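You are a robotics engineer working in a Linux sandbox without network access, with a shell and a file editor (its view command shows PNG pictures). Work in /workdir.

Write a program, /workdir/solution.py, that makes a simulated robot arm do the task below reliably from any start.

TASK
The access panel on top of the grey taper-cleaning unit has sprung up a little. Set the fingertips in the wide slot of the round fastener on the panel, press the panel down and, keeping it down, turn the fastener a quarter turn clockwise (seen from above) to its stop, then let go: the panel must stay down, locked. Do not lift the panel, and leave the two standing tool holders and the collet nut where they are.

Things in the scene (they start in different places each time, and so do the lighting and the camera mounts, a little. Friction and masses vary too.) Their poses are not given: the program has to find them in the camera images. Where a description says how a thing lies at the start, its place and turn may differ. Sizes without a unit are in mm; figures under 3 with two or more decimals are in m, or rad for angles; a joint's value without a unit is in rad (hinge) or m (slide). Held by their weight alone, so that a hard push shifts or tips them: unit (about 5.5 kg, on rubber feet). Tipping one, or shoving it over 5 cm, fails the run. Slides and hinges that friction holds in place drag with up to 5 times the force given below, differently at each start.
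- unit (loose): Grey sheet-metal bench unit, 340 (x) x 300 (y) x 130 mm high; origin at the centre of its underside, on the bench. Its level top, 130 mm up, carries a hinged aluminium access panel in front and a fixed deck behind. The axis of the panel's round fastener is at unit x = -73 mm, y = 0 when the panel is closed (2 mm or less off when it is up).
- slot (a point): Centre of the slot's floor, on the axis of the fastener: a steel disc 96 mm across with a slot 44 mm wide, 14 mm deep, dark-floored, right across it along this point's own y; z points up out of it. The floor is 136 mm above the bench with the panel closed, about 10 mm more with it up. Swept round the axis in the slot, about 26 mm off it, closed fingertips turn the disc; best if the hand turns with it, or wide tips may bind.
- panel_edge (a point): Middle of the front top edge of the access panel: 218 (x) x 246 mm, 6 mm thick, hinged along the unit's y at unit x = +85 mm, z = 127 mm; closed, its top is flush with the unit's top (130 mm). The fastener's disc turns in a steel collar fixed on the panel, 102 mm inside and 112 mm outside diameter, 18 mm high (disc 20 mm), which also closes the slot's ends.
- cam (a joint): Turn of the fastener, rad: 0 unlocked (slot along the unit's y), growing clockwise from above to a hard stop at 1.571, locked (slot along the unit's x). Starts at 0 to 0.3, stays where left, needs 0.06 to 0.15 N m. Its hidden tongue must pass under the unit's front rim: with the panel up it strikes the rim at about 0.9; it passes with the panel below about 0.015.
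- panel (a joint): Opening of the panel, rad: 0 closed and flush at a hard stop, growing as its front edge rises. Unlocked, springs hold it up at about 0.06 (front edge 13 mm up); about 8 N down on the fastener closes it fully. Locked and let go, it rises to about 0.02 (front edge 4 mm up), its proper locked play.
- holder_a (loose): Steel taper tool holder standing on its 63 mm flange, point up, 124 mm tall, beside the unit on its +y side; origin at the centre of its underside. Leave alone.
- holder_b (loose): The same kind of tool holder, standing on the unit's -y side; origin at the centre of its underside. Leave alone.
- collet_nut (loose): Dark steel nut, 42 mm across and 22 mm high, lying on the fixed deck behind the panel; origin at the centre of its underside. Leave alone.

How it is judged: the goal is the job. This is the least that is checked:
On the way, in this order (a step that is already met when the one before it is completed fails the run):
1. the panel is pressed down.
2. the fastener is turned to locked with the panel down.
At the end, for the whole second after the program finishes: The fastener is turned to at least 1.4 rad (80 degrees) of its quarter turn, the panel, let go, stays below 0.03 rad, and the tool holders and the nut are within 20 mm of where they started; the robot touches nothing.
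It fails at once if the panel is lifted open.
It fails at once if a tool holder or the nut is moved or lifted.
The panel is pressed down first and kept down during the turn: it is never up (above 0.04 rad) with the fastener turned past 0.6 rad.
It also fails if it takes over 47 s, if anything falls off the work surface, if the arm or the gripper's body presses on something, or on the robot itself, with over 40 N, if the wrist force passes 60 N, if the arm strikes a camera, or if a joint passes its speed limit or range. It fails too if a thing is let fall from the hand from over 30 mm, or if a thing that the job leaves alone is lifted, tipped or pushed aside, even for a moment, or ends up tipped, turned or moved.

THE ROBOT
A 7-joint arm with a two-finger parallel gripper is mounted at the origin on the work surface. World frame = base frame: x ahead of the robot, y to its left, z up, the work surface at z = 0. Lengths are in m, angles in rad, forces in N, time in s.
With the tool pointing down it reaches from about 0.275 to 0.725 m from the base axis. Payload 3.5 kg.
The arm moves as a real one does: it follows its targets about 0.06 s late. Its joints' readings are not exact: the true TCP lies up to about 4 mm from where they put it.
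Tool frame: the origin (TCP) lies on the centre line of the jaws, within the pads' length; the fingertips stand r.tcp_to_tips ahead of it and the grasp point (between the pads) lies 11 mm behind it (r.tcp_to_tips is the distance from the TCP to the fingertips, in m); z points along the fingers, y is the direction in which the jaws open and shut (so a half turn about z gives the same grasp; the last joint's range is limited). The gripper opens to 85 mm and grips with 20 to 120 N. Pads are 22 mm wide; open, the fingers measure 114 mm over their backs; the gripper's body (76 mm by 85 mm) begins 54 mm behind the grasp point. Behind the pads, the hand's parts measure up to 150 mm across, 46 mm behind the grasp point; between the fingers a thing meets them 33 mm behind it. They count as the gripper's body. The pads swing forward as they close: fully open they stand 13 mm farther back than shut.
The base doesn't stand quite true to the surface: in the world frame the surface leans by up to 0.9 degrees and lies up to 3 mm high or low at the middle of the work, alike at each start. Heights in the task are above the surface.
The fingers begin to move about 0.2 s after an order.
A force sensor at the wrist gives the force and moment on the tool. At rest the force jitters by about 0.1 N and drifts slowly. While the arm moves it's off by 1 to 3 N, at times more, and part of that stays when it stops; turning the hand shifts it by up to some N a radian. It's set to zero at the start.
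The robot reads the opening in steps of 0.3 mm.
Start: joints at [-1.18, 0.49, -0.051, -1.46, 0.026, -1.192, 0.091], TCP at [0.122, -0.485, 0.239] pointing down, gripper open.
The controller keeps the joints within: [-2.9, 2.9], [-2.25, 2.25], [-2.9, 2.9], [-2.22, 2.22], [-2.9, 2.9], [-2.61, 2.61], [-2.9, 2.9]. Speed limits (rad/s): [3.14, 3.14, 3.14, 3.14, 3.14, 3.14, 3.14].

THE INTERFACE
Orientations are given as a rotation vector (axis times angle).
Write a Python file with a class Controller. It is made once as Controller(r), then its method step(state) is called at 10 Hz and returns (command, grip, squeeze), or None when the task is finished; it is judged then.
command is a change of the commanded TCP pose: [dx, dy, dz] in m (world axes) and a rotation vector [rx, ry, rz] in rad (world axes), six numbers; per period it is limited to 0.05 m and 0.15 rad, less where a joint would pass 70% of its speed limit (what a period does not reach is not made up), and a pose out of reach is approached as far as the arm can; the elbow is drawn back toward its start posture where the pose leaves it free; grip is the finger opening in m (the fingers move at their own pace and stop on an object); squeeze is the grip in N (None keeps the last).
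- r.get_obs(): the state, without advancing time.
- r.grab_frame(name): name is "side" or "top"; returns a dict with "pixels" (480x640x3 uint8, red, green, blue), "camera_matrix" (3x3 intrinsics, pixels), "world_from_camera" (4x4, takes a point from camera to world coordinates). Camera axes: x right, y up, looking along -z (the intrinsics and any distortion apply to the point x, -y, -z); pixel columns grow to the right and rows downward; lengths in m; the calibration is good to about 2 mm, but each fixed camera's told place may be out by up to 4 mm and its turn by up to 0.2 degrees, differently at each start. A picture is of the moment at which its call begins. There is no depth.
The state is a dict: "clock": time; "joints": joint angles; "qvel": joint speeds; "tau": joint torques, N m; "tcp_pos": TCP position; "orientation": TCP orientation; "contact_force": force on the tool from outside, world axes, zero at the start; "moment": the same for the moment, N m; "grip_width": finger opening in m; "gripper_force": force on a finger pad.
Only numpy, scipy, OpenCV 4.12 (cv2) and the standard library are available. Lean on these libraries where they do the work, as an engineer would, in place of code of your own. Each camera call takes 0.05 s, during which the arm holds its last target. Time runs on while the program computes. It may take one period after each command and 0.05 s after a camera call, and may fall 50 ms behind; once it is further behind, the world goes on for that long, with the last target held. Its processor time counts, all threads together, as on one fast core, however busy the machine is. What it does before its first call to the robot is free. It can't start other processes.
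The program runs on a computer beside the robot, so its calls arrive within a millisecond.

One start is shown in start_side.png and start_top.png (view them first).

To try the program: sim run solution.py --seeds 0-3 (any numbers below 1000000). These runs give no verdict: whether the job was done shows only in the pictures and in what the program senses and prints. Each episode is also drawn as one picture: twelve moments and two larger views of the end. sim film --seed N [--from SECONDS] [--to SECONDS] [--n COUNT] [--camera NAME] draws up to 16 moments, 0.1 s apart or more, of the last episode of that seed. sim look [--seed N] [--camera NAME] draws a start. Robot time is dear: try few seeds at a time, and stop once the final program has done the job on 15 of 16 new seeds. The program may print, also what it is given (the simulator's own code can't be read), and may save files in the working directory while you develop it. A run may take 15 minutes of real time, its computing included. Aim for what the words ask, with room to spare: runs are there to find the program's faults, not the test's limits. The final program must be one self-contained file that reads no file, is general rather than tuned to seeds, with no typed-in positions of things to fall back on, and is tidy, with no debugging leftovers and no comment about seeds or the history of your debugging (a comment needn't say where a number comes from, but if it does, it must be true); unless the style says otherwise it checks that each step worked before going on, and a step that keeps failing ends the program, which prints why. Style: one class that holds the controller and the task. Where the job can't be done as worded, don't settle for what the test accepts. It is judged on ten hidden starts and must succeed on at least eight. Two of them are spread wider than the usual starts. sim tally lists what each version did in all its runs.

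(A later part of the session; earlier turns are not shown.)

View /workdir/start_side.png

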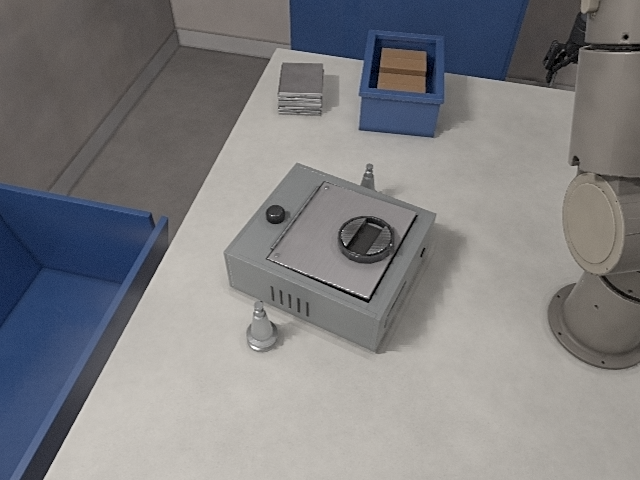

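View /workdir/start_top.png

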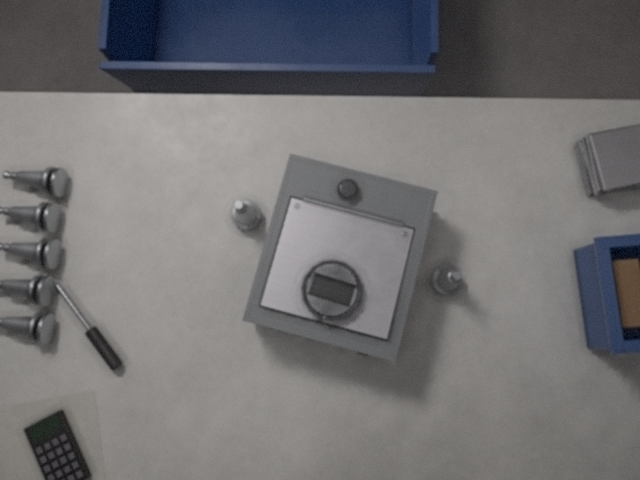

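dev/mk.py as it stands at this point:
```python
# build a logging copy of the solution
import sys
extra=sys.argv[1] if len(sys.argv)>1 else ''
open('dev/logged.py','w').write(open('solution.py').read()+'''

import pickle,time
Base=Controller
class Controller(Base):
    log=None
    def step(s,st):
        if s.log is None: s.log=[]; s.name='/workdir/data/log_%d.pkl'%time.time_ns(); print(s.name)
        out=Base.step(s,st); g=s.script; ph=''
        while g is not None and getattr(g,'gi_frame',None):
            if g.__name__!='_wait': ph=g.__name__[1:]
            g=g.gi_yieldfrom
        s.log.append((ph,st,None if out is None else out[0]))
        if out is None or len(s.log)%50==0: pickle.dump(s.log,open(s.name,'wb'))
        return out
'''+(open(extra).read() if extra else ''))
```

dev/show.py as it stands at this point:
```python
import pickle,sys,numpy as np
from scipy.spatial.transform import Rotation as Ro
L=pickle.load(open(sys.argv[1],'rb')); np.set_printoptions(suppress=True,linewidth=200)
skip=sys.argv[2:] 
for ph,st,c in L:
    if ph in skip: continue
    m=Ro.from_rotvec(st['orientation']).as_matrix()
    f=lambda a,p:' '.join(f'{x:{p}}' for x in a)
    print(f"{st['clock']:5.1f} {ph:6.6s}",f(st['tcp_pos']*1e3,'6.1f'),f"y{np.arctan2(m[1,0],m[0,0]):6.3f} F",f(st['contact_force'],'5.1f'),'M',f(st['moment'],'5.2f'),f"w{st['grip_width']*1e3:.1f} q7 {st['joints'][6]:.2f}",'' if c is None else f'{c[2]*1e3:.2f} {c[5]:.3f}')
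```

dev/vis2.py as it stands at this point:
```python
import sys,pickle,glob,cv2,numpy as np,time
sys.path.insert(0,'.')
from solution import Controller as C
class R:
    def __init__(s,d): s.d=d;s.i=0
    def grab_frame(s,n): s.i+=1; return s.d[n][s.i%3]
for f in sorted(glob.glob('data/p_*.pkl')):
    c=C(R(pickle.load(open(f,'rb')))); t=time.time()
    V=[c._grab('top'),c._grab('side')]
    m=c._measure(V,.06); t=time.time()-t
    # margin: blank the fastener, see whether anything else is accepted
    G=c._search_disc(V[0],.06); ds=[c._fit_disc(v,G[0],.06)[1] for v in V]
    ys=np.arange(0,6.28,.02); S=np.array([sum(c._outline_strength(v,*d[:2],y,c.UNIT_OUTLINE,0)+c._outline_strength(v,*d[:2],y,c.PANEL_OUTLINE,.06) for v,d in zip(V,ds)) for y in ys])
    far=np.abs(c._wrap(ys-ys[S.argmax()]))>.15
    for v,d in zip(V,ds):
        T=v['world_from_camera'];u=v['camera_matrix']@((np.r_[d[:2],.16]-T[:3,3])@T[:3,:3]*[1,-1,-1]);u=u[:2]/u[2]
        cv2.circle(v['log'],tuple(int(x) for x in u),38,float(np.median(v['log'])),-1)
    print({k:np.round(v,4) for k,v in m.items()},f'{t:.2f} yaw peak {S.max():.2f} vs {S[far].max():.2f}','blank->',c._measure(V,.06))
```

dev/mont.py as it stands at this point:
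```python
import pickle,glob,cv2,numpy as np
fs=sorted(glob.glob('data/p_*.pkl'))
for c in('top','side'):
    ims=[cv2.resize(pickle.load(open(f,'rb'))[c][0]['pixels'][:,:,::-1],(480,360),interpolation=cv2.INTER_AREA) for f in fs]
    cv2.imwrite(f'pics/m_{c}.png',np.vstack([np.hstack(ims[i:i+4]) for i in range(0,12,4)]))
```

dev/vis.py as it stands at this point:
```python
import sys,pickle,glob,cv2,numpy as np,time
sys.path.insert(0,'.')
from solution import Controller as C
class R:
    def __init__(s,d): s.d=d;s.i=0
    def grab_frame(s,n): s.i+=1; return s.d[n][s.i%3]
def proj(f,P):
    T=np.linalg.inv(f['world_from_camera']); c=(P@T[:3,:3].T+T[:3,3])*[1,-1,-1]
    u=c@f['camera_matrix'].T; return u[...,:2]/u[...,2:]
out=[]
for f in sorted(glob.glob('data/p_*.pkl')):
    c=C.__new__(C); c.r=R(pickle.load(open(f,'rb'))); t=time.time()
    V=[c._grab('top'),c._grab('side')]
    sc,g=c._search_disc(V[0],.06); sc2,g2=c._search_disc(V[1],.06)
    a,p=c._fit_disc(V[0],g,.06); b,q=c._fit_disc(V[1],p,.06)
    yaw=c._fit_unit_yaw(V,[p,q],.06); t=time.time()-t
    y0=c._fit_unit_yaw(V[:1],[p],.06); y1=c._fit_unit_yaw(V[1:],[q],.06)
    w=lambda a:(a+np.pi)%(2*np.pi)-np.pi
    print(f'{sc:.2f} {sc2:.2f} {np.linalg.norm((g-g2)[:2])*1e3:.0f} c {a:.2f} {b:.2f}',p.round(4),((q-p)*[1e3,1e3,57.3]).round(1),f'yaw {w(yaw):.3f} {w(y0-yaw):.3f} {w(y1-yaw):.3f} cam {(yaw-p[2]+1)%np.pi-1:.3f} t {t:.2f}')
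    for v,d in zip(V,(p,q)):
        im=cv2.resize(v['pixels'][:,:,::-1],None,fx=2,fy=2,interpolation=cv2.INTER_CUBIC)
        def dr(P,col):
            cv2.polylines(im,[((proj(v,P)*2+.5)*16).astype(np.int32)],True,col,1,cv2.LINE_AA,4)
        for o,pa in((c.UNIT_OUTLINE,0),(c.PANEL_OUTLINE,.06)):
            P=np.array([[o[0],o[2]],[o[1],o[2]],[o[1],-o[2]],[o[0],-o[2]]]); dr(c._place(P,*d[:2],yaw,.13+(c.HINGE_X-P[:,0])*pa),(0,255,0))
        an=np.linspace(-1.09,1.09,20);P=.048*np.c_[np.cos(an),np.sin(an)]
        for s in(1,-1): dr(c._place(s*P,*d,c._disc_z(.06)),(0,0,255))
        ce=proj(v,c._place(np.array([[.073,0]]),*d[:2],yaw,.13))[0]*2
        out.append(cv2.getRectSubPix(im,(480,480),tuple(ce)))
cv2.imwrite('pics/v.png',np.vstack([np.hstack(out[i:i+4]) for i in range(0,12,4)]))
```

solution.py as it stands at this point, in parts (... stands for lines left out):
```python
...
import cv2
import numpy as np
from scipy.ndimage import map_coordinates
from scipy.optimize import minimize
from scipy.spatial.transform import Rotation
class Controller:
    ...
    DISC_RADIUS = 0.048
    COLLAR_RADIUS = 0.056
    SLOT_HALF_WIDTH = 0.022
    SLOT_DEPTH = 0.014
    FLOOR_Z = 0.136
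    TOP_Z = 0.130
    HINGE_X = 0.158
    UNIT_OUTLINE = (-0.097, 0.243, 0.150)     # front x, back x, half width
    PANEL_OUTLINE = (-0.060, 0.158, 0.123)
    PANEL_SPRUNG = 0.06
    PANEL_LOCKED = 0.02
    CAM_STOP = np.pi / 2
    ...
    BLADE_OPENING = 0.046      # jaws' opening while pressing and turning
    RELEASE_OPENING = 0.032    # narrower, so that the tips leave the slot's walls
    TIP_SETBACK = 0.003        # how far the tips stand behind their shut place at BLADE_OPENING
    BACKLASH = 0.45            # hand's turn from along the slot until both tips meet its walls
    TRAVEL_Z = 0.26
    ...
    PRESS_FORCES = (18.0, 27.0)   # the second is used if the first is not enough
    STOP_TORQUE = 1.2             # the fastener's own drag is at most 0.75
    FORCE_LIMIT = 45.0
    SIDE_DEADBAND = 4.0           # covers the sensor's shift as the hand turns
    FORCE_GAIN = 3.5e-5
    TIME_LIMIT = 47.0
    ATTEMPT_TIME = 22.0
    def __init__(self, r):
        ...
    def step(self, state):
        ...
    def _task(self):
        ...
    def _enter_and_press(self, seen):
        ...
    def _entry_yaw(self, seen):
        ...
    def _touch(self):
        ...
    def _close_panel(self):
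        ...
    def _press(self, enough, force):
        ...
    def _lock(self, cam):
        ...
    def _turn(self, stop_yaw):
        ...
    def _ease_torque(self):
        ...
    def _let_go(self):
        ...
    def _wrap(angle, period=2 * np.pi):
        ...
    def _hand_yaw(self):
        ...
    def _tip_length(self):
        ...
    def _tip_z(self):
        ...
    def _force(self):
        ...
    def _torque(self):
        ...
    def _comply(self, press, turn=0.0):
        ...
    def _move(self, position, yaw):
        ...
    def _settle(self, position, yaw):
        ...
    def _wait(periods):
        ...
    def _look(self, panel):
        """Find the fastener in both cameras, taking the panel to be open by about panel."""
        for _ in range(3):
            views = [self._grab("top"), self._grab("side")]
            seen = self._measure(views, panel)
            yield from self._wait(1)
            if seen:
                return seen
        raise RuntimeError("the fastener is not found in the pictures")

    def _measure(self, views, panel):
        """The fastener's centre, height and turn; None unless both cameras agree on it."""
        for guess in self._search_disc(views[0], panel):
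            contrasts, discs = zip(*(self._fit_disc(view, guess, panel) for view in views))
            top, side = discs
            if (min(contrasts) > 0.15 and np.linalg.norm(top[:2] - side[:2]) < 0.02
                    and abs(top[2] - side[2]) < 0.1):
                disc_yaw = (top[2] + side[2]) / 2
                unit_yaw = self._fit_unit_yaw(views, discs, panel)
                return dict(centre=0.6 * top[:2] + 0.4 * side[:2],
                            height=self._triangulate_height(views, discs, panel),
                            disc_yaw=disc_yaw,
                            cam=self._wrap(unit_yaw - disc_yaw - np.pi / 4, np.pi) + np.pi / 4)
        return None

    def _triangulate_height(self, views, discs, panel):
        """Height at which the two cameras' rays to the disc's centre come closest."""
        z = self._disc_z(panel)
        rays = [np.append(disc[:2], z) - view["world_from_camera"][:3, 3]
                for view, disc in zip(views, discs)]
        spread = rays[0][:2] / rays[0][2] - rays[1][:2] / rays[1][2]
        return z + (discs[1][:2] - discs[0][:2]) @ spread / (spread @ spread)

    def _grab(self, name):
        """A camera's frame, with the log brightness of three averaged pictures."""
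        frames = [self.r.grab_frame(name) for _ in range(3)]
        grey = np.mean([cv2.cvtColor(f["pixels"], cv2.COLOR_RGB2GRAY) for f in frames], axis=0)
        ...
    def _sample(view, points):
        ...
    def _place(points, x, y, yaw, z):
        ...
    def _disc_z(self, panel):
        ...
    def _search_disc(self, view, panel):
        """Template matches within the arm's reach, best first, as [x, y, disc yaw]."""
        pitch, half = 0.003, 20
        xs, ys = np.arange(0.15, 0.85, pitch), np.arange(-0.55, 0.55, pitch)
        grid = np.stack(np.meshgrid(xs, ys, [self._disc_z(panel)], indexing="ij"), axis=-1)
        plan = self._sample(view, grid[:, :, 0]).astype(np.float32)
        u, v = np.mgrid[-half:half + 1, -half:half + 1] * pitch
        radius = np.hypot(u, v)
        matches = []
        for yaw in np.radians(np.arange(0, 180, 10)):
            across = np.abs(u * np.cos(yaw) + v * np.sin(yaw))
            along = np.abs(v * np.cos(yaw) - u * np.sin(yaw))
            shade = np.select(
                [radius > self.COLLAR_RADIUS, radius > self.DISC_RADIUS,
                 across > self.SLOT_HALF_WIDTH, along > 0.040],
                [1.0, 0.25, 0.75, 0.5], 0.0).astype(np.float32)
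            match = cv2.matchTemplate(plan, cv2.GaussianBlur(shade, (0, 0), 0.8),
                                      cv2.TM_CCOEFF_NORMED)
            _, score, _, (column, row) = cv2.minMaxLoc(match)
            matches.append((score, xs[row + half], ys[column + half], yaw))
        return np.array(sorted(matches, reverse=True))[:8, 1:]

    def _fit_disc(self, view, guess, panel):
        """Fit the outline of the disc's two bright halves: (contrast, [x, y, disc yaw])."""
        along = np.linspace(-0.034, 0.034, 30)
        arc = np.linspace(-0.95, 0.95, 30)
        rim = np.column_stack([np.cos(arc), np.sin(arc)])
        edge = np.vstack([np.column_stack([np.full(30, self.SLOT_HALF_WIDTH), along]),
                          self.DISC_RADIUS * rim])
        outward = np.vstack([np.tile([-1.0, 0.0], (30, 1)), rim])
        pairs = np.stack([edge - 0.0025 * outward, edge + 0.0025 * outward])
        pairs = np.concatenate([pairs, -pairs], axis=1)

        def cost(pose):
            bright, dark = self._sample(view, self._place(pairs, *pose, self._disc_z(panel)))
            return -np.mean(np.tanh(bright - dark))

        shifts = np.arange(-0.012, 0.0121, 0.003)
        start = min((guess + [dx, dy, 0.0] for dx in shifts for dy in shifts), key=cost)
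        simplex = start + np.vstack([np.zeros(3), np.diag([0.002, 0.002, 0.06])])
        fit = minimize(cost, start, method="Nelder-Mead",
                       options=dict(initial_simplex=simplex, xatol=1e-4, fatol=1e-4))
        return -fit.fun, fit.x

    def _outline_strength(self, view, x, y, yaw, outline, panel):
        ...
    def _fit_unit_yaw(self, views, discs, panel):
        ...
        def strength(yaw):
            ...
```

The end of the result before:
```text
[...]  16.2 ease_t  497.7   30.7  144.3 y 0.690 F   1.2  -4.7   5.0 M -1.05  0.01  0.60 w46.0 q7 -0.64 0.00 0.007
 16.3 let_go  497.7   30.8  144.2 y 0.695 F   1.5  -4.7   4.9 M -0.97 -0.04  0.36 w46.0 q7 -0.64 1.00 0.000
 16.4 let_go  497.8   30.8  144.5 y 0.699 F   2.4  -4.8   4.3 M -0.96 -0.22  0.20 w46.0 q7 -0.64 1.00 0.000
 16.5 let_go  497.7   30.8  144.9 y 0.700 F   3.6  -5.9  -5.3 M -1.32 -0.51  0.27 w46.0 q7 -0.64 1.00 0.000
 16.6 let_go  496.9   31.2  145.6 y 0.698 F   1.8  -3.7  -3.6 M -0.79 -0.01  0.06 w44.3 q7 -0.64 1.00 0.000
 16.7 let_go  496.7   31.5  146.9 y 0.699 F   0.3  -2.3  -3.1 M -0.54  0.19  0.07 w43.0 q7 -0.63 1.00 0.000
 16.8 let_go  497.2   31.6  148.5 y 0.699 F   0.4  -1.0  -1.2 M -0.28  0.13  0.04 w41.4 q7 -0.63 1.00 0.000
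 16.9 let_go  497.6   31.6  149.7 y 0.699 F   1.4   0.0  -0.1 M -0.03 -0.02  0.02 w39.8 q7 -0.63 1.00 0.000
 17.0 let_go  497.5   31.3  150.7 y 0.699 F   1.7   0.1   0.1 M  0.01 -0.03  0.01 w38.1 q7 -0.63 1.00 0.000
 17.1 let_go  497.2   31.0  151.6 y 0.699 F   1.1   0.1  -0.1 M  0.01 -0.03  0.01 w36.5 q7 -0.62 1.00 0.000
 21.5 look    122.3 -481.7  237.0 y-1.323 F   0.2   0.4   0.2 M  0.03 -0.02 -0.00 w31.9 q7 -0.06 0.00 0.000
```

```bash
cd /workdir; python3 dev/mk.py; sim run dev/logged.py --seeds 5-7; for f in $(ls data/log_*|tail -3); do python3 dev/show.py $f | grep -B6 -A1 let_go | head -17; echo; done
```

```bash
cd /workdir; sed -n 1,245p solution.py
```

```text
seed 5: ran (20.92 s, 0.22 s of it while the program computed)
  peaks (forces smoothed over 0.04 s; joint_speed as a share of its limit): {'wrist_N': 24.81, 'joint_speed': 0.47}
  printed:
    /workdir/data/log_1799221337843444620.pkl
    Locked: fastener at 1.57 rad, panel at about 0.017 rad
seed 6: ran (20.46 s, 0.16 s of it while the program computed)
  peaks (forces smoothed over 0.04 s; joint_speed as a share of its limit): {'wrist_N': 26.83, 'joint_speed': 0.45}
  printed:
    /workdir/data/log_1799221337878241648.pkl
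    Locked: fastener at 1.56 rad, panel at about 0.015 rad
seed 7: ran (19.62 s, 0.22 s of it while the program computed)
  peaks (forces smoothed over 0.04 s; joint_speed as a share of its limit): {'wrist_N': 23.21, 'joint_speed': 0.52}
  printed:
    /workdir/data/log_1799221337839272090.pkl
    Locked: fastener at 1.56 rad, panel at about 0.024 rad
seed 5 drawn, picture: /workdir/pics/film_21_5.png
seed 6 drawn, picture: /workdir/pics/film_21_6.png
seed 7 drawn, picture: /workdir/pics/film_21_7.png
3 run
 12.0 turn    475.1   46.5  141.1 y-2.244 F   0.5  -5.9  17.9 M -0.88  0.40  1.16 w46.0 q7 2.28 -0.02 -0.009
 12.1 ease_t  475.2   46.6  141.1 y-2.251 F   0.9  -6.3  18.8 M -0.83  0.24  1.35 w46.0 q7 2.29 0.00 0.007
 12.2 ease_t  475.4   46.7  141.2 y-2.253 F   1.2  -5.3  18.8 M -0.69  0.31  1.20 w46.0 q7 2.30 0.00 0.007
 12.3 ease_t  475.3   46.7  141.2 y-2.250 F   1.5  -5.6  18.4 M -0.75  0.25  0.94 w46.0 q7 2.30 0.00 0.007
 12.4 ease_t  475.3   46.8  141.2 y-2.246 F   0.7  -5.2  18.4 M -0.68  0.22  0.67 w46.0 q7 2.30 0.00 0.007
 12.5 ease_t  475.3   46.8  141.2 y-2.241 F   0.9  -4.9  18.4 M -0.60  0.19  0.43 w46.0 q7 2.30 0.00 0.007
 12.6 let_go  475.3   46.9  141.2 y-2.236 F   1.1  -4.1  18.3 M -0.51  0.17  0.22 w46.0 q7 2.30 1.00 0.000
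 12.7 let_go  475.4   46.9  141.3 y-2.232 F   2.0  -4.4  13.4 M -0.64 -0.16  0.07 w46.0 q7 2.30 1.00 0.000
 12.8 let_go  475.3   46.9  141.6 y-2.233 F   2.8  -5.1   5.7 M -0.90 -0.47  0.07 w46.0 q7 2.31 1.00 0.000
 12.9 let_go  474.8   47.3  142.2 y-2.233 F   0.9  -3.3   5.6 M -0.54 -0.18  0.04 w44.3 q7 2.31 1.00 0.000
 13.0 let_go  474.3   47.7  143.0 y-2.232 F  -0.4  -2.1   5.2 M -0.27  0.15  0.03 w43.0 q7 2.31 1.00 0.000
 13.1 let_go  473.8   48.1  143.8 y-2.232 F  -1.9  -1.1   5.2 M -0.01  0.44  0.03 w41.4 q7 2.32 1.00 0.000
 13.2 let_go  473.3   48.6  144.5 y-2.232 F  -3.2   0.4   4.5 M  0.26  0.71  0.03 w39.8 q7 2.32 1.00 0.000
 13.3 let_go  473.0   48.8  145.5 y-2.232 F  -3.9   0.7   4.2 M  0.43  0.97  0.03 w38.1 q7 2.32 1.00 0.000
 13.4 let_go  474.3   48.3  147.1 y-2.233 F   0.2  -1.2  -0.2 M -0.03  0.00 -0.00 w36.5 q7 2.33 1.00 0.000
 13.5 move    474.1   48.2  148.5 y-2.233 F  -0.1  -1.0  -0.2 M -0.01  0.02 -0.00 w35.2 q7 2.33 0.00 0.000

 13.1 turn    471.3  115.9  141.8 y-1.830 F   3.0  -0.6  17.5 M -0.15 -0.19  1.22 w46.0 q7 2.02 -0.01 -0.005
 13.2 ease_t  471.3  115.9  141.8 y-1.839 F   3.5   0.3  17.4 M  0.02 -0.18  1.50 w46.0 q7 2.03 0.00 0.007
 13.3 ease_t  471.3  116.0  141.8 y-1.839 F   3.2  -0.7  18.3 M -0.08 -0.17  1.50 w46.0 q7 2.03 0.00 0.007
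 13.4 ease_t  471.3  116.0  141.8 y-1.835 F   3.4  -0.7  17.8 M -0.08 -0.24  1.24 w46.0 q7 2.03 0.00 0.007
 13.5 ease_t  471.3  116.0  141.8 y-1.831 F   3.5  -0.5  17.6 M  0.01 -0.24  0.98 w46.0 q7 2.03 0.00 0.007
 13.6 ease_t  471.3  116.1  141.8 y-1.827 F   3.1   0.1  17.8 M  0.11 -0.25  0.66 w46.0 q7 2.04 0.00 0.007
 13.7 let_go  471.3  116.1  141.8 y-1.822 F   3.2   0.2  17.5 M  0.18 -0.25  0.41 w46.0 q7 2.03 1.00 0.000
 13.8 let_go  471.3  116.1  141.9 y-1.819 F   4.5   0.0  12.3 M  0.14 -0.60  0.24 w46.0 q7 2.03 1.00 0.000
 13.9 let_go  471.3  116.2  142.2 y-1.819 F   5.6  -0.4   5.0 M -0.01 -0.87  0.24 w46.0 q7 2.04 1.00 0.000
 14.0 let_go  470.6  116.2  142.8 y-1.822 F   3.4   0.3   5.7 M  0.16 -0.55 -0.02 w44.3 q7 2.04 1.00 0.000
 14.1 let_go  469.9  116.3  143.6 y-1.822 F   1.0   1.2   5.1 M  0.26 -0.12 -0.02 w43.0 q7 2.05 1.00 0.000
 14.2 let_go  469.3  116.4  144.4 y-1.822 F  -0.2   1.7   4.6 M  0.36  0.22 -0.02 w41.4 q7 2.05 1.00 0.000
 14.3 let_go  468.7  116.5  145.2 y-1.822 F  -1.2   2.3   4.2 M  0.53  0.49 -0.04 w39.8 q7 2.05 1.00 0.000
 14.4 let_go  468.3  116.4  146.3 y-1.821 F  -0.3   2.7   2.2 M  0.47  0.20 -0.04 w38.1 q7 2.06 1.00 0.000
 14.5 let_go  467.9  114.8  147.4 y-1.822 F   0.4  -0.4  -0.1 M -0.03 -0.02 -0.01 w36.5 q7 2.06 1.00 0.000
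 14.6 move    467.6  114.6  148.6 y-1.822 F   0.3  -0.1  -0.2 M -0.00 -0.01 -0.00 w35.2 q7 2.06 0.00 0.000

 12.9 ease_t  527.6   15.3  141.1 y-2.017 F   2.2  -3.1  18.1 M -0.42 -0.18  1.54 w46.0 q7 2.03 0.00 0.007
 13.0 ease_t  527.7   15.4  141.1 y-2.021 F   2.7  -2.6  19.1 M -0.37 -0.04  1.67 w46.0 q7 2.03 0.00 0.007
 13.1 ease_t  527.6   15.4  141.0 y-2.018 F   3.2  -3.3  18.4 M -0.44 -0.14  1.40 w46.0 q7 2.04 0.00 0.007
 13.2 ease_t  527.7   15.4  141.1 y-2.014 F   3.4  -2.5  18.1 M -0.36 -0.18  1.14 w46.0 q7 2.04 0.00 0.007
 13.3 ease_t  527.7   15.5  141.1 y-2.010 F   3.1  -2.4  18.2 M -0.27 -0.20  0.87 w46.0 q7 2.04 0.00 0.007
 13.4 ease_t  527.7   15.5  141.1 y-2.005 F   3.2  -2.3  18.3 M -0.18 -0.22  0.61 w46.0 q7 2.04 0.00 0.007
 13.5 let_go  527.7   15.6  141.1 y-2.000 F   3.1  -1.8  18.3 M -0.10 -0.23  0.36 w46.0 q7 2.03 1.00 0.000
 13.6 let_go  527.7   15.7  141.1 y-1.997 F   4.2  -2.3  13.7 M -0.22 -0.52  0.20 w46.0 q7 2.03 1.00 0.000
 13.7 let_go  527.6   15.6  141.3 y-1.997 F   5.3  -3.2   5.2 M -0.45 -0.89  0.18 w46.0 q7 2.04 1.00 0.000
 13.8 let_go  527.0   15.9  141.9 y-1.999 F   3.5  -2.1   5.6 M -0.27 -0.52 -0.01 w44.3 q7 2.04 1.00 0.000
 13.9 let_go  526.4   16.1  142.6 y-1.999 F   2.0  -1.6   5.3 M -0.08 -0.21 -0.01 w43.0 q7 2.04 1.00 0.000
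 14.0 let_go  525.8   16.4  143.4 y-1.999 F   0.1  -0.5   4.3 M  0.10  0.13 -0.01 w41.4 q7 2.05 1.00 0.000
 14.1 let_go  525.2   16.7  144.1 y-1.999 F  -1.5   0.5   4.5 M  0.28  0.46 -0.02 w39.8 q7 2.05 1.00 0.000
 14.2 let_go  524.6   16.9  145.0 y-1.999 F  -2.5   2.0   4.5 M  0.54  0.70 -0.02 w38.1 q7 2.05 1.00 0.000
 14.3 let_go  525.4   16.3  146.5 y-1.999 F   0.9  -0.5  -0.1 M  0.00 -0.06 -0.00 w36.5 q7 2.06 1.00 0.000
 14.4 move    525.2   15.7  147.9 y-1.999 F   0.4  -0.6   0.5 M -0.01 -0.01 -0.02 w35.2 q7 2.06 0.00 0.000
```

```text
"""Press the access panel down and lock its quarter-turn fastener.

The jaws are half opened along the slot, so the two fingertips act as the blade
of a screwdriver: the hand turns about the fastener's axis and applies a couple,
with almost no sideways push on the loose unit.
"""
import cv2
import numpy as np
from scipy.ndimage import map_coordinates
from scipy.optimize import minimize
from scipy.spatial.transform import Rotation


class Controller:
    # Geometry of the unit (m, rad). Unit-frame x is measured from the fastener's axis.
    DISC_RADIUS = 0.048
    COLLAR_RADIUS = 0.056
    SLOT_HALF_WIDTH = 0.022
    SLOT_DEPTH = 0.014
    FLOOR_Z = 0.136
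    TOP_Z = 0.130
    HINGE_X = 0.158
    UNIT_OUTLINE = (-0.097, 0.243, 0.150)     # front x, back x, half width
    PANEL_OUTLINE = (-0.060, 0.158, 0.123)
    PANEL_SPRUNG = 0.06
    PANEL_LOCKED = 0.02
    CAM_STOP = np.pi / 2

    # The hand in the slot.
    BLADE_OPENING = 0.046      # jaws' opening while pressing and turning
    RELEASE_OPENING = 0.032    # narrower, so that the tips leave the slot's walls
    TIP_SETBACK = 0.003        # how far the tips stand behind their shut place at BLADE_OPENING
    BACKLASH = 0.45            # hand's turn from along the slot until both tips meet its walls
    TRAVEL_Z = 0.26

    # Force control (N, N m; the gain in m per N and period).
    PRESS_FORCES = (18.0, 27.0)   # the second is used if the first is not enough
    STOP_TORQUE = 1.2             # the fastener's own drag is at most 0.75
    FORCE_LIMIT = 45.0
    SIDE_DEADBAND = 4.0           # covers the sensor's shift as the hand turns
    FORCE_GAIN = 3.5e-5

    TIME_LIMIT = 47.0
    ATTEMPT_TIME = 22.0

    def __init__(self, r):
        self.r = r
        self.state = None
        self.opening = self.BLADE_OPENING
        self.press = self.PRESS_FORCES[0]
        self.force_zero = np.zeros(3)
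        self.torque_zero = 0.0
        self.script = self._task()

    def step(self, state):
        self.state = state
        try:
            return next(self.script), self.opening, 60.0
        except StopIteration:
            return None
        except RuntimeError as reason:
            print(f"Stopped: {reason}")
            return None

    # ------------------------------------------------------------------ task

    def _task(self):
        """The whole job, as a generator of one command per period."""
        home, home_yaw = self.state["tcp_pos"].copy(), self._hand_yaw()
        first = seen = yield from self._look(self.PANEL_SPRUNG)
        while True:
            try:
                yield from self._enter_and_press(seen)
                yield from self._lock(seen["cam"])
            except RuntimeError:
                yield from self._let_go()
                raise
            yield from self._let_go()
            yield from self._move(home, home_yaw)

            seen = yield from self._look(self.PANEL_LOCKED)
            panel = self.PANEL_SPRUNG + (seen["height"] - first["height"]) / self.HINGE_X
            report = f"fastener at {seen['cam']:.2f} rad, panel at about {panel:.3f} rad"
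            if (seen["cam"] > self.CAM_STOP - 0.1
                    and panel < (self.PANEL_SPRUNG + self.PANEL_LOCKED) / 2):
                print(f"Locked: {report}")
                return
            if self.state["clock"] + self.ATTEMPT_TIME > self.TIME_LIMIT:
                raise RuntimeError(f"not locked, and no time to try again: {report}")

    def _enter_and_press(self, seen):
        """Set the tips in the slot and press the panel onto its stop."""
        yaw = self._entry_yaw(seen)
        across = np.array([np.cos(yaw), np.sin(yaw)])
        hover_z = self._disc_z(self.PANEL_SPRUNG) + 0.010 + self._tip_length()
        self.opening = self.BLADE_OPENING
        yield from self._move([*seen["centre"], self.TRAVEL_Z], yaw)
        for shift in (0.0, 0.009, -0.009):
            hover = [*(seen["centre"] + shift * across), hover_z]
            yield from self._move(hover, yaw)
            yield from self._settle(hover, yaw)
            self.force_zero = self.state["contact_force"].copy()
            self.torque_zero = self.state["moment"][2]
            yield from self._touch()
            yield from self._close_panel()
            if self._tip_z() < self.FLOOR_Z + self.SLOT_DEPTH / 2:
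                return
            yield from self._move([*self.state["tcp_pos"][:2], hover_z], yaw)
        raise RuntimeError("the fingertips keep landing beside the slot")

    def _entry_yaw(self, seen):
        """Of the two hand yaws along the slot, the one that keeps the last joint mid-range."""
        sweep = self.CAM_STOP - seen["cam"] + self.BACKLASH
        neutral = np.arctan2(*seen["centre"][::-1]) + sweep / 2
        return neutral + self._wrap(seen["disc_yaw"] - neutral, np.pi)

    def _touch(self):
        """Go down until the tips meet something."""
        while self._force()[2] < 1.5:
            if self._tip_z() < self.FLOOR_Z - 0.010:
                raise RuntimeError("nothing was felt where the slot should be")
            near = self._tip_z() < self.FLOOR_Z + 0.006
            command = self._comply(0.0)
            command[2] = -0.0007 if near else -0.0016
            yield command

    def _close_panel(self):
        """Press until the force rises steeply, which tells the hard stop from the springs."""
        for force in self.PRESS_FORCES:
            yield from self._press(force - 6.0, force)
            z = self._tip_z()
            yield from self._press(force - 1.5, force)
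            if z - self._tip_z() < 0.0015:
                self.press = force
                return
        raise RuntimeError("the panel does not reach its stop")

    def _press(self, enough, force):
        """Regulate the press toward force until it is at least enough."""
        for _ in range(40):
            if self._force()[2] >= enough:
                return
            yield self._comply(force)
        raise RuntimeError("the pressing force does not build up")

    def _lock(self, cam):
        """Turn clockwise to the stop; if blocked short of it, ease off and press harder."""
        unlocked_yaw = self._hand_yaw() + cam
        stop_yaw = unlocked_yaw - self.CAM_STOP - self.BACKLASH
        for _ in range(2):
            blocked = yield from self._turn(stop_yaw)
            if blocked and self._hand_yaw() < stop_yaw + 0.25:
                return
            yield from self._ease_torque()
            self.press = self.PRESS_FORCES[-1]
            yield from self._press(self.press - 1.5, self.press)
        # The panel must not be let up with the fastener half turned.
        yield from self._turn(unlocked_yaw + self.BACKLASH)
        raise RuntimeError("the fastener's stop was not felt where it should be")

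    def _turn(self, stop_yaw):
        """Turn, pressing, toward a stop expected at stop_yaw; True once the turn is blocked."""
        sense = np.sign(stop_yaw - self._hand_yaw())
        for _ in range(110):
            to_go = sense * (stop_yaw - self._hand_yaw())
            resistance = -sense * self._torque()
            side = np.linalg.norm(self._force()[:2])
            if resistance > self.STOP_TORQUE and side < 15.0:
                return True
            if to_go < -0.2:
                break
            rate = min(np.interp(to_go, [0.15, 0.35], [0.018, 0.05]),
                       np.interp(resistance, [0.8, self.STOP_TORQUE], [0.05, 0.004]),
                       np.interp(side, [12.0, 28.0], [0.05, 0.0]))
            yield self._comply(self.press, sense * rate if resistance < self.STOP_TORQUE else 0.0)
        return False

    def _ease_torque(self):
        """Take the wind-up out of the arm without dragging the disc back."""
        for _ in range(12):
            if abs(self._torque()) < 0.4:
                return
            yield np.append(np.zeros(5), 0.007 * np.sign(self._torque()))

    def _let_go(self):
        """Let the panel rise gently, free the tips from the walls and lift the hand."""
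        yield from self._ease_torque()
        for opening in np.linspace(self.BLADE_OPENING, self.RELEASE_OPENING, 10)[1:]:
            self.opening = opening
            yield np.array([0.0, 0.0, 0.001, 0.0, 0.0, 0.0])
        yield from self._move([*self.state["tcp_pos"][:2], self.TRAVEL_Z], self._hand_yaw())

    # ---------------------------------------------------------------- motion

    @staticmethod
    def _wrap(angle, period=2 * np.pi):
        return (angle + period / 2) % period - period / 2

    def _hand_yaw(self):
        """Heading of the tool's x, unwrapped about the arm's heading as the last joint is."""
        x, y, _ = self.state["tcp_pos"]
        axis = Rotation.from_rotvec(self.state["orientation"]).apply([1.0, 0.0, 0.0])
        heading = np.arctan2(y, x)
        return heading + self._wrap(np.arctan2(axis[1], axis[0]) - heading)

    def _tip_length(self):
        return self.r.tcp_to_tips - self.TIP_SETBACK

    def _tip_z(self):
        return self.state["tcp_pos"][2] - self._tip_length()

    def _force(self):
        return self.state["contact_force"] - self.force_zero

    def _torque(self):
        return self.state["moment"][2] - self.torque_zero

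    def _comply(self, press, turn=0.0):
        """A command that holds a downward force, gives way sideways and turns the hand."""
        force = self._force()
        if np.linalg.norm(force) > self.FORCE_LIMIT:
            raise RuntimeError("the force on the hand is too high")
        side = max(np.linalg.norm(force[:2]), self.SIDE_DEADBAND)
        excess = np.append(force[:2] * (1 - self.SIDE_DEADBAND / side), force[2] - press)
        return np.append(self.FORCE_GAIN * excess, [0.0, 0.0, turn])

    def _move(self, position, yaw):
        """Go smoothly in a straight line to a pose with the fingers pointing down."""
        shift = np.asarray(position) - self.state["tcp_pos"]
        turn = yaw - self._hand_yaw()
        fingers = Rotation.from_rotvec(self.state["orientation"]).apply([0.0, 0.0, 1.0])
        tilt = np.cross(fingers, [0.0, 0.0, -1.0])
        distance = np.linalg.norm(shift)
        periods = int(max(distance / 0.025, 32 * np.sqrt(distance), abs(turn) / 0.085)) + 1
        yield np.append(np.zeros(3), tilt)
        for share in np.diff(-np.cos(np.linspace(0, np.pi, periods + 1))) / 2:
            yield share * np.append(shift, [0.0, 0.0, turn])
        yield from self._wait(2)

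    def _settle(self, position, yaw):
        """Check that the hand has arrived, and correct it if not."""
        for _ in range(3):
            if (np.linalg.norm(position - self.state["tcp_pos"]) < 0.0015
                    and abs(yaw - self._hand_yaw()) < 0.02):
                return
```

```bash
cd /workdir; python3 - <<'E'
s=open('solution.py').read()
s=s.replace("for _ in range(40):","for _ in range(80):")
s=s.replace("with almost no sideways push","with little sideways push")
open('solution.py','w').write(s)
E
mkdir -p looks; time (for s in $(seq 100 123); do for c in top side; do p=$(sim look --seed $s --camera $c | awk '{print $2}'); mv $p looks/${s}_$c.png; done; done)
cat > dev/vis3.py <<'E'
import sys,pickle,glob,cv2,numpy as np
sys.path.insert(0,'.')
from solution import Controller as C
d=pickle.load(open(sorted(glob.glob('data/p_*.pkl'))[2],'rb'))
class R:
    def grab_frame(s,n): return dict(d[n][0],pixels=cv2.imread(f'looks/{s.k}_{n}.png')[:,:,::-1].copy())
r=R()
for k in range(100,124):
    r.k=k;c=C(r);V=[c._grab('top'),c._grab('side')]
    g=c._search_disc(V[0],.06)[0]; a,p=c._fit_disc(V[0],g,.06)
    # nominal calibration only, so search widely in the side view
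    b,q=max((c._fit_disc(V[1],p+[dx,dy,0],.06) for dx in np.arange(-.072,.073,.024) for dy in np.arange(-.072,.073,.024)),key=lambda t:t[0])
    y=c._fit_unit_yaw(V[:1],[p],.06)
    print(k,f'{a:.2f} {b:.2f}',p.round(3),(q-p).round(3),f'yaw {c._wrap(y):.2f} cam {c._wrap(y-p[2],np.pi):.2f}')
E
python3 dev/vis3.py
```

```text
100 0.46 0.52 [0.516 0.141 2.955] [-0.028 -0.033 -0.084] yaw -0.04 cam 0.15
101 0.51 0.76 [0.558 0.005 0.371] [-0.062  0.004 -0.035] yaw 0.47 cam 0.10
102 0.37 0.20 [0.526 0.013 2.887] [-0.004 -0.055 -0.031] yaw -0.21 cam 0.05
103 0.42 0.41 [ 0.465 -0.201  0.419] [-0.052 -0.04  -0.048] yaw 0.42 cam 0.00
104 0.45 0.69 [0.473 0.2   2.918] [-0.033 -0.068 -0.053] yaw -0.13 cam 0.09
105 0.43 0.59 [0.53  0.121 2.728] [-0.017 -0.025 -0.03 ] yaw -0.27 cam 0.14
106 0.48 0.43 [ 0.5   -0.167  2.832] [-0.064 -0.002 -0.141] yaw -0.20 cam 0.11
107 0.61 0.63 [0.517 0.09  0.359] [-0.032 -0.044 -0.053] yaw 0.45 cam 0.09
108 0.52 0.63 [0.462 0.093 2.653] [-0.011 -0.032 -0.057] yaw -0.41 cam 0.08
109 0.45 0.59 [0.557 0.037 2.881] [-0.02  -0.032  0.013] yaw -0.19 cam 0.07
110 0.46 0.53 [ 0.56  -0.042  2.926] [-0.028 -0.009 -0.101] yaw 0.01 cam 0.22
111 0.54 0.72 [ 0.569 -0.106  0.329] [-0.031 -0.011 -0.08 ] yaw 0.51 cam 0.19
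112 0.43 0.67 [0.578 0.101 1.899] [-0.046 -0.036 -0.096] yaw -0.99 cam 0.25
113 0.45 0.47 [ 0.568 -0.208  0.174] [-0.058 -0.034 -0.099] yaw 0.41 cam 0.24
114 0.49 0.65 [ 0.576 -0.035  0.251] [-0.028 -0.036 -0.028] yaw 0.28 cam 0.03
115 0.52 0.51 [ 0.518 -0.03   0.377] [-0.065 -0.058 -0.066] yaw 0.63 cam 0.25
116 0.36 0.59 [0.56  0.146 0.091] [-0.021 -0.045 -0.072] yaw 0.31 cam 0.22
117 0.14 0.01 [0.368 0.452 2.31 ] [ 0.052 -0.063 -0.043] yaw -2.57 cam 1.40
118 0.58 0.64 [0.513 0.169 2.605] [-0.021 -0.028 -0.095] yaw -0.35 cam 0.18
119 0.46 0.74 [0.469 0.177 0.017] [-0.009 -0.032 -0.037] yaw 0.06 cam 0.04
120 0.56 0.42 [ 0.49  -0.183 -0.072] [-0.032 -0.041 -0.07 ] yaw -0.05 cam 0.03
121 0.44 0.50 [ 0.549 -0.054  0.156] [-0.027 -0.027 -0.034] yaw 0.24 cam 0.09
122 0.26 0.38 [0.549 0.027 2.456] [-0.037 -0.001 -0.101] yaw -0.50 cam 0.18
123 0.48 0.43 [ 0.502 -0.155  2.61 ] [-0.03  -0.058 -0.029] yaw -0.45 cam 0.08

real	1m44.227s
user	0m2.685s
sys	0m1.070s
```

```bash
cd /workdir; python3 -c "
import cv2,numpy as np
cv2.imwrite('pics/h.png',np.vstack([np.hstack([cv2.imread(f'looks/{k}_{c}.png') for k in (117,102,122)]) for c in ('top','side')]))"
```

View /workdir/pics/h.png

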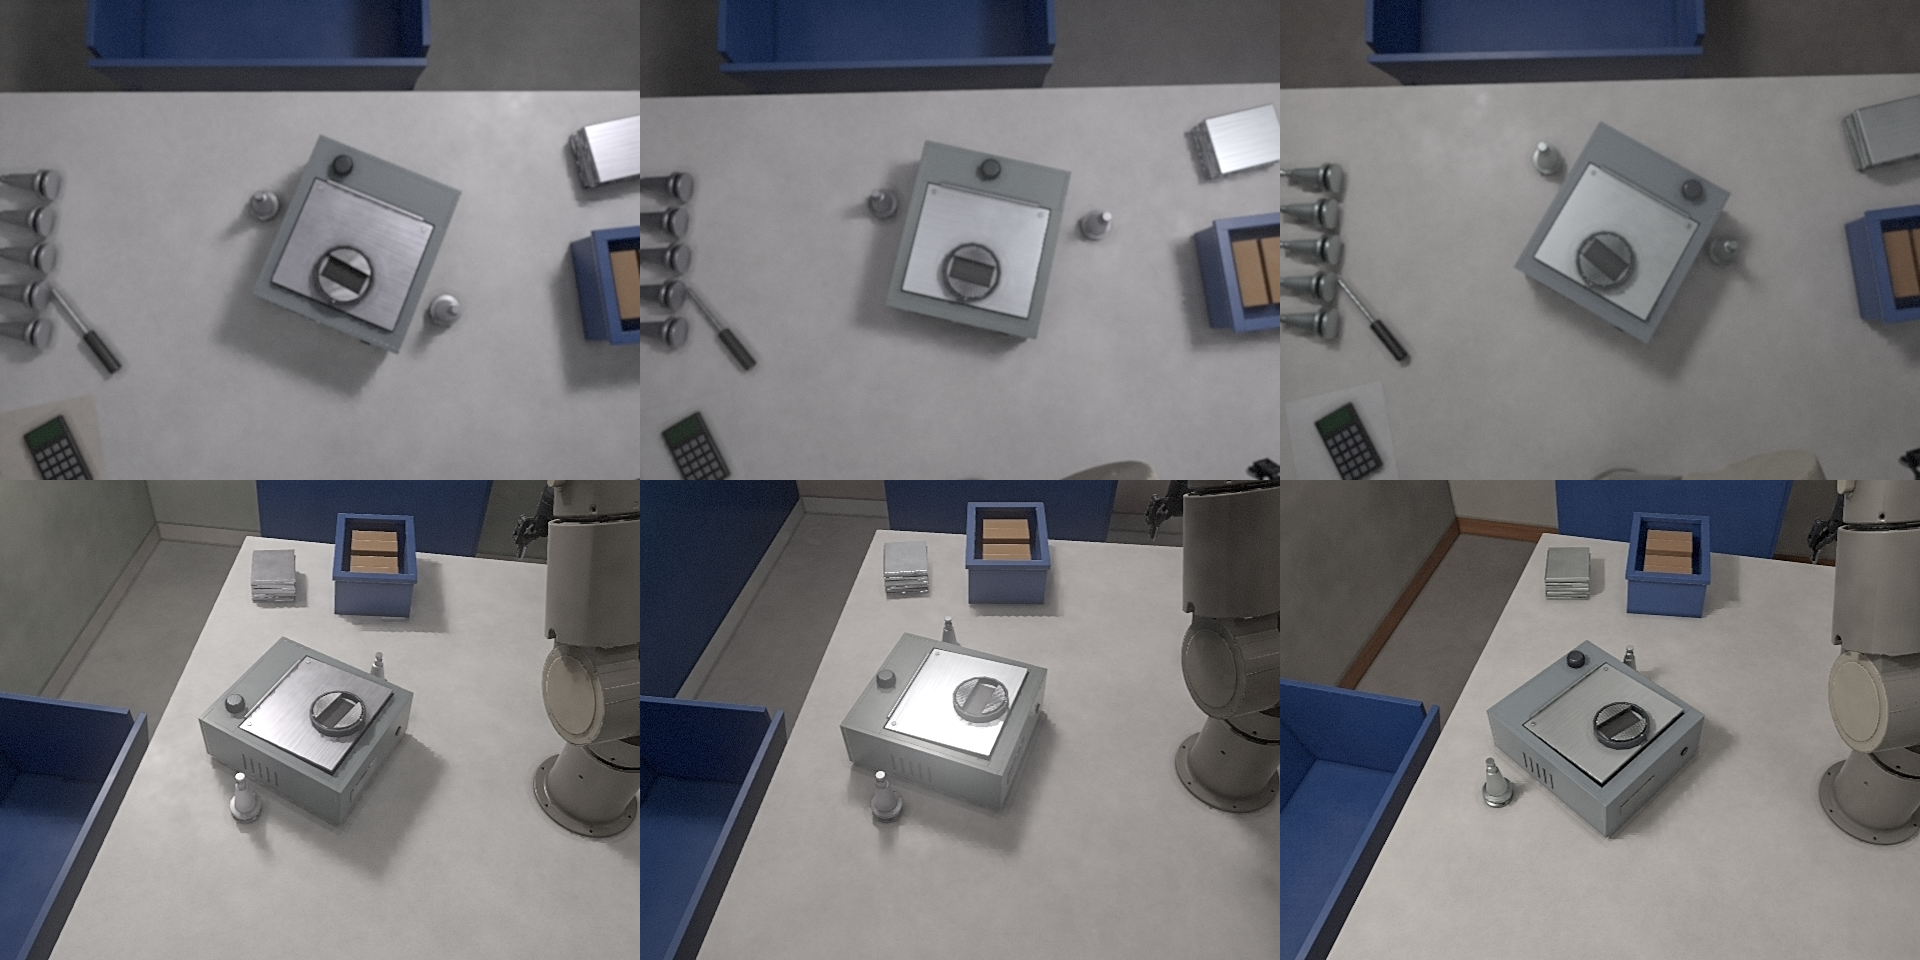

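```bash
cd /workdir; python3 - <<'E'
s=open('solution.py').read()
s=s.replace("from scipy.ndimage import map_coordinates","from scipy.ndimage import map_coordinates, maximum_filter")
s=s.replace('''"""Template matches within the arm's reach, best first, as [x, y, disc yaw]."""''','''"""The best distinct template matches within the arm's reach, as [x, y, disc yaw]."""''')
s=s.replace('''        matches = []
        for yaw in np.radians(np.arange(0, 180, 10)):''','''        yaws = np.radians(np.arange(0, 180, 10))
        matches = []
        for yaw in yaws:''')
a=s.index("            match = cv2.matchTemplate"); b=s.index("    def _fit_disc")
s=s[:a]+'''            matches.append(cv2.matchTemplate(plan, cv2.GaussianBlur(shade, (0, 0), 0.8),
                                             cv2.TM_CCOEFF_NORMED))
        score, best_yaw = np.max(matches, axis=0), yaws[np.argmax(matches, axis=0)]
        rows, columns = np.nonzero(score == maximum_filter(score, 15))
        peaks = np.column_stack([xs[rows + half], ys[columns + half], best_yaw[rows, columns]])
        return peaks[np.argsort(-score[rows, columns])[:8]]

'''+s[b:]
a=s.index("    def _measure"); b=s.index("    def _triangulate_height")
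s=s[:a]+'''    def _measure(self, views, panel):
        """The fastener's centre, height and turn, or None if it is not clearly seen.

        If glare hides it from the side camera, the top one is used alone and the height is NaN.
        """
        fits = [self._fit_disc(views[0], guess, panel)
                for guess in self._search_disc(views[0], panel)]
        top_contrast, top = max(fits, key=lambda fit: fit[0])
        side_contrast, side = self._fit_disc(views[1], top, panel)
        if (min(top_contrast, side_contrast) > 0.12 and abs(top[2] - side[2]) < 0.1
                and np.linalg.norm(top[:2] - side[:2]) < 0.02):
            discs, disc = [top, side], 0.6 * top + 0.4 * side
            height = self._triangulate_height(views, discs, panel)
        elif top_contrast > 0.25:
            views, discs, disc, height = views[:1], [top], top, np.nan
        else:
            return None
        unit_yaw = self._fit_unit_yaw(views, discs, panel)
        cam = self._wrap(unit_yaw - disc[2] - self.CAM_STOP / 2, np.pi) + self.CAM_STOP / 2
        return dict(centre=disc[:2], height=height, disc_yaw=disc[2], cam=cam)

'''+s[b:]
s=s.replace('''            if (seen["cam"] > self.CAM_STOP - 0.1
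                    and panel < (self.PANEL_SPRUNG + self.PANEL_LOCKED) / 2):
''','''            sprung_up = panel > (self.PANEL_SPRUNG + self.PANEL_LOCKED) / 2
            if seen["cam"] > self.CAM_STOP - 0.1 and not sprung_up:
''')
s=s.replace("Find the fastener in both cameras, taking","Find the fastener with the cameras, taking")
open('solution.py','w').write(s)
E
cat > dev/vis3.py <<'E'
import sys,pickle,glob,cv2,numpy as np
sys.path.insert(0,'.')
from solution import Controller as C
d=pickle.load(open(sorted(glob.glob('data/p_*.pkl'))[2],'rb'))
class R:
    def grab_frame(s,n): return dict(d[n][0],pixels=cv2.imread(f'looks/{s.k}_{n}.png')[:,:,::-1].copy())
r=R()
for k in range(100,124):
    r.k=k;c=C(r);V=[c._grab('top'),c._grab('side')]
    F=[c._fit_disc(V[0],g,.06) for g in c._search_disc(V[0],.06)]
    m=c._measure(V,.06)
    print(k,np.round([f[0] for f in F],2),m and (m['centre'].round(3),round(m['cam'],2)))
E
python3 dev/vis3.py; python3 dev/vis2.py | sed 's/np.float64//g'
```

```text
100 [0.46 0.11 0.09 0.06 0.05 0.07 0.07 0.  ] (array([0.516, 0.141]), np.float64(0.15))
101 [0.51 0.15 0.   0.08 0.1  0.06 0.09 0.09] (array([0.558, 0.005]), np.float64(0.1))
102 [0.37 0.14 0.14 0.12 0.05 0.07 0.2  0.11] (array([0.526, 0.013]), np.float64(0.05))
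103 [0.42 0.16 0.08 0.   0.02 0.06 0.   0.11] (array([ 0.465, -0.201]), np.float64(0.0))
104 [0.45 0.   0.12 0.08 0.08 0.01 0.2  0.1 ] (array([0.473, 0.2  ]), np.float64(0.09))
105 [0.43 0.1  0.17 0.09 0.06 0.04 0.05 0.09] (array([0.53 , 0.121]), np.float64(0.14))
106 [0.48 0.15 0.09 0.04 0.07 0.   0.14 0.17] (array([ 0.502, -0.172]), np.float64(0.14))
107 [0.61 0.17 0.13 0.09 0.06 0.01 0.29 0.07] (array([0.517, 0.09 ]), np.float64(0.09))
108 [0.52 0.16 0.08 0.06 0.1  0.   0.06 0.05] (array([0.462, 0.093]), np.float64(0.08))
109 [0.45 0.01 0.04 0.08 0.17 0.   0.01 0.05] (array([0.557, 0.037]), np.float64(0.07))
110 [0.46 0.1  0.15 0.2  0.09 0.14 0.08 0.05] (array([ 0.565, -0.041]), np.float64(0.26))
111 [0.54 0.01 0.11 0.15 0.09 0.13 0.09 0.06] (array([ 0.57 , -0.104]), np.float64(0.18))
112 [0.43 0.09 0.14 0.12 0.03 0.06 0.14 0.05] (array([0.578, 0.101]), np.float64(0.25))
113 [0.45 0.09 0.02 0.13 0.07 0.04 0.1  0.12] (array([ 0.568, -0.208]), np.float64(0.24))
114 [0.49 0.1  0.03 0.17 0.07 0.   0.11 0.11] (array([ 0.576, -0.035]), np.float64(0.03))
115 [0.52 0.04 0.15 0.13 0.1  0.06 0.06 0.05] (array([ 0.518, -0.03 ]), np.float64(0.25))
116 [0.36 0.13 0.09 0.04 0.1  0.   0.08 0.16] (array([0.56 , 0.146]), np.float64(0.22))
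117 [0.14 0.09 0.59 0.11 0.08 0.05 0.18 0.  ] (array([ 0.522, -0.008]), np.float64(0.09))
118 [0.58 0.13 0.13 0.09 0.13 0.1  0.04 0.1 ] (array([0.513, 0.169]), np.float64(0.18))
119 [0.46 0.07 0.08 0.1  0.01 0.08 0.05 0.07] (array([0.469, 0.177]), np.float64(0.04))
120 [0.56 0.17 0.   0.09 0.01 0.04 0.07 0.06] (array([ 0.49 , -0.183]), np.float64(0.03))
121 [0.44 0.07 0.12 0.06 0.06 0.1  0.1  0.06] (array([ 0.551, -0.062]), np.float64(0.08))
122 [0.26 0.06 0.18 0.05 0.06 0.11 0.23 0.03] (array([0.549, 0.027]), np.float64(0.18))
123 [0.48 0.06 0.16 0.11 0.16 0.11 0.08 0.05] (array([ 0.5 , -0.16]), np.float64(0.04))
{'centre': array([0.5383, 0.0667]), 'height': (0.1677), 'disc_yaw': (-0.0417), 'cam': (0.1289)} 1.19 yaw peak 2.33 vs 1.39 blank-> None
{'centre': array([ 0.4984, -0.0533]), 'height': (0.1577), 'disc_yaw': (2.7947), 'cam': (0.1606)} 0.92 yaw peak 2.35 vs 1.45 blank-> {'centre': array([ 0.40225449, -0.10242188]), 'height': (0.1586160290840944), 'disc_yaw': (2.966713123137204), 'cam': (0.7187673965506516)}
{'centre': array([0.4976, 0.0321]), 'height': (0.1631), 'disc_yaw': (2.4317), 'cam': (0.2761)} 0.94 yaw peak 2.19 vs 1.41 blank-> None
{'centre': array([0.502 , 0.0326]), 'height': (0.1558), 'disc_yaw': (2.2989), 'cam': (0.2072)} 1.10 yaw peak 1.98 vs 1.36 blank-> {'centre': array([ 0.59642856, -0.55592966]), 'height': (0.15248133429963434), 'disc_yaw': (0.08876817664885608), 'cam': (1.6238579207707184)}
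{'centre': array([ 0.5256, -0.0868]), 'height': (0.159), 'disc_yaw': (2.6546), 'cam': (0.2009)} 1.02 yaw peak 2.29 vs 1.39 blank-> None
{'centre': array([0.4681, 0.1172]), 'height': (0.1583), 'disc_yaw': (0.0413), 'cam': (0.1468)} 1.00 yaw peak 2.40 vs 1.51 blank-> None
{'centre': array([0.4748, 0.0507]), 'height': (0.1555), 'disc_yaw': (2.5929), 'cam': (0.242)} 0.79 yaw peak 2.40 vs 1.51 blank-> None
{'centre': array([0.5242, 0.0179]), 'height': (0.1586), 'disc_yaw': (-0.0563), 'cam': (0.0592)} 0.69 yaw peak 2.49 vs 1.60 blank-> None
{'centre': array([0.4773, 0.081 ]), 'height': (0.1629), 'disc_yaw': (0.1732), 'cam': (0.171)} 0.75 yaw peak 2.59 vs 1.57 blank-> None
{'centre': array([ 0.5431, -0.0378]), 'height': (0.1524), 'disc_yaw': (0.5596), 'cam': (0.215)} 0.75 yaw peak 1.97 vs 1.25 blank-> None
{'centre': array([0.5215, 0.0319]), 'height': (0.1549), 'disc_yaw': (2.5427), 'cam': (0.2244)} 0.69 yaw peak 2.09 vs 1.26 blank-> None
{'centre': array([ 0.4768, -0.0057]), 'height': (0.1607), 'disc_yaw': (2.5248), 'cam': (0.1532)} 0.67 yaw peak 2.34 vs 1.37 blank-> None
```

```bash
cd /workdir; python3 - <<'E'
s=open('solution.py').read()
s=s.replace('''        """Fit the outline of the disc's two bright halves: (contrast, [x, y, disc yaw])."""''','''        """Fit the outline of the disc's two bright halves.

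        Returns the contrast of the outline's weakest eighth, and [x, y, disc yaw].
        """''')
s=s.replace('''        def cost(pose):
            bright, dark = self._sample(view, self._place(pairs, *pose, self._disc_z(panel)))
            return -np.mean(np.tanh(bright - dark))
''','''        def contrast(pose):
            bright, dark = self._sample(view, self._place(pairs, *pose, self._disc_z(panel)))
            return np.tanh(bright - dark)

        def cost(pose):
            return -contrast(pose).mean()
''')
s=s.replace("return -fit.fun, fit.x","return contrast(fit.x).reshape(8, -1).mean(axis=1).min(), fit.x")
open('solution.py','w').write(s)
E
cat >> dev/vis3.py <<'E'
    p=max(F,key=lambda f:f[0])[1]
    print('      side',round(max(c._fit_disc(V[1],p+[dx,dy,0],.06)[0] for dx in np.arange(-.072,.03,.024) for dy in np.arange(-.072,.03,.024)),2))
E
python3 dev/vis3.py | paste - - | sed 's/np.float64//;s/array//'
```

```text
100 [ 0.28 -0.01 -0.01 -0.03 -0.04 -0.04  0.01 -0.01] (([0.516, 0.141]), (0.15))	      side 0.09
101 [ 0.35 -0.03 -0.01 -0.07 -0.01 -0.03 -0.07 -0.04] (([0.558, 0.005]), (0.1))	      side 0.49
102 [ 0.31 -0.03 -0.06 -0.03 -0.03 -0.01 -0.01 -0.03] (([0.526, 0.013]), (0.05))	      side 0.09
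103 [ 0.18 -0.01 -0.03  0.   -0.05 -0.04 -0.   -0.01] None	      side 0.15
104 [ 0.22 -0.01 -0.   -0.09 -0.04 -0.02 -0.02 -0.07] None	      side 0.48
105 [ 0.29 -0.03 -0.01 -0.03 -0.03 -0.05 -0.04 -0.04] (([0.53 , 0.121]), (0.14))	      side 0.39
106 [ 0.37 -0.01 -0.03 -0.05 -0.   -0.   -0.   -0.03] (([ 0.5  , -0.167]), (0.11))	      side 0.15
107 [ 0.4  -0.02 -0.01  0.01 -0.02 -0.03 -0.01 -0.02] (([0.517, 0.09 ]), (0.09))	      side 0.45
108 [ 0.28 -0.02 -0.01 -0.03 -0.04 -0.   -0.01 -0.02] (([0.462, 0.093]), (0.08))	      side 0.49
109 [ 0.34 -0.02 -0.04 -0.07 -0.02 -0.01 -0.01 -0.05] (([0.557, 0.037]), (0.07))	      side 0.1
110 [ 0.32 -0.04 -0.03 -0.04 -0.04 -0.04 -0.04 -0.05] (([ 0.56 , -0.042]), (0.22))	      side 0.0
111 [ 0.42 -0.02 -0.08 -0.03 -0.06 -0.01 -0.01 -0.04] (([ 0.569, -0.106]), (0.19))	      side 0.39
112 [ 0.33 -0.01 -0.04 -0.01 -0.05 -0.01 -0.01  0.  ] (([0.578, 0.101]), (0.25))	      side 0.44
113 [ 0.3  -0.01 -0.05 -0.01 -0.03 -0.06 -0.01  0.  ] (([ 0.568, -0.208]), (0.24))	      side 0.3
114 [ 0.27 -0.06 -0.07 -0.01 -0.04 -0.   -0.01  0.  ] (([ 0.576, -0.035]), (0.03))	      side 0.47
115 [ 0.23 -0.07 -0.03 -0.01 -0.05 -0.05 -0.05 -0.01] None	      side 0.28
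116 [ 0.1  -0.01 -0.02 -0.01 -0.   -0.01 -0.   -0.  ] None	      side 0.42
117 [-0.03 -0.03  0.45 -0.03 -0.04 -0.04 -0.06 -0.  ] (([ 0.521, -0.011]), (0.1))	      side 0.1
118 [ 0.38 -0.05 -0.01 -0.   -0.05 -0.03 -0.04 -0.01] (([0.513, 0.169]), (0.18))	      side 0.41
119 [ 0.27 -0.03 -0.01 -0.01 -0.   -0.02 -0.02 -0.01] (([0.469, 0.177]), (0.04))	      side 0.53
120 [ 0.41 -0.02 -0.01 -0.04 -0.01 -0.02 -0.   -0.02] (([ 0.49 , -0.183]), (0.03))	      side 0.1
121 [ 0.28 -0.02 -0.02 -0.05 -0.04 -0.   -0.   -0.01] (([ 0.549, -0.054]), (0.09))	      side 0.21
122 [ 0.19 -0.01 -0.01 -0.03 -0.02 -0.   -0.03 -0.02] None	      side 0.0
123 [ 0.38 -0.08 -0.01 -0.01 -0.06 -0.04 -0.02 -0.04] (([ 0.502, -0.155]), (0.08))	      side 0.17
```

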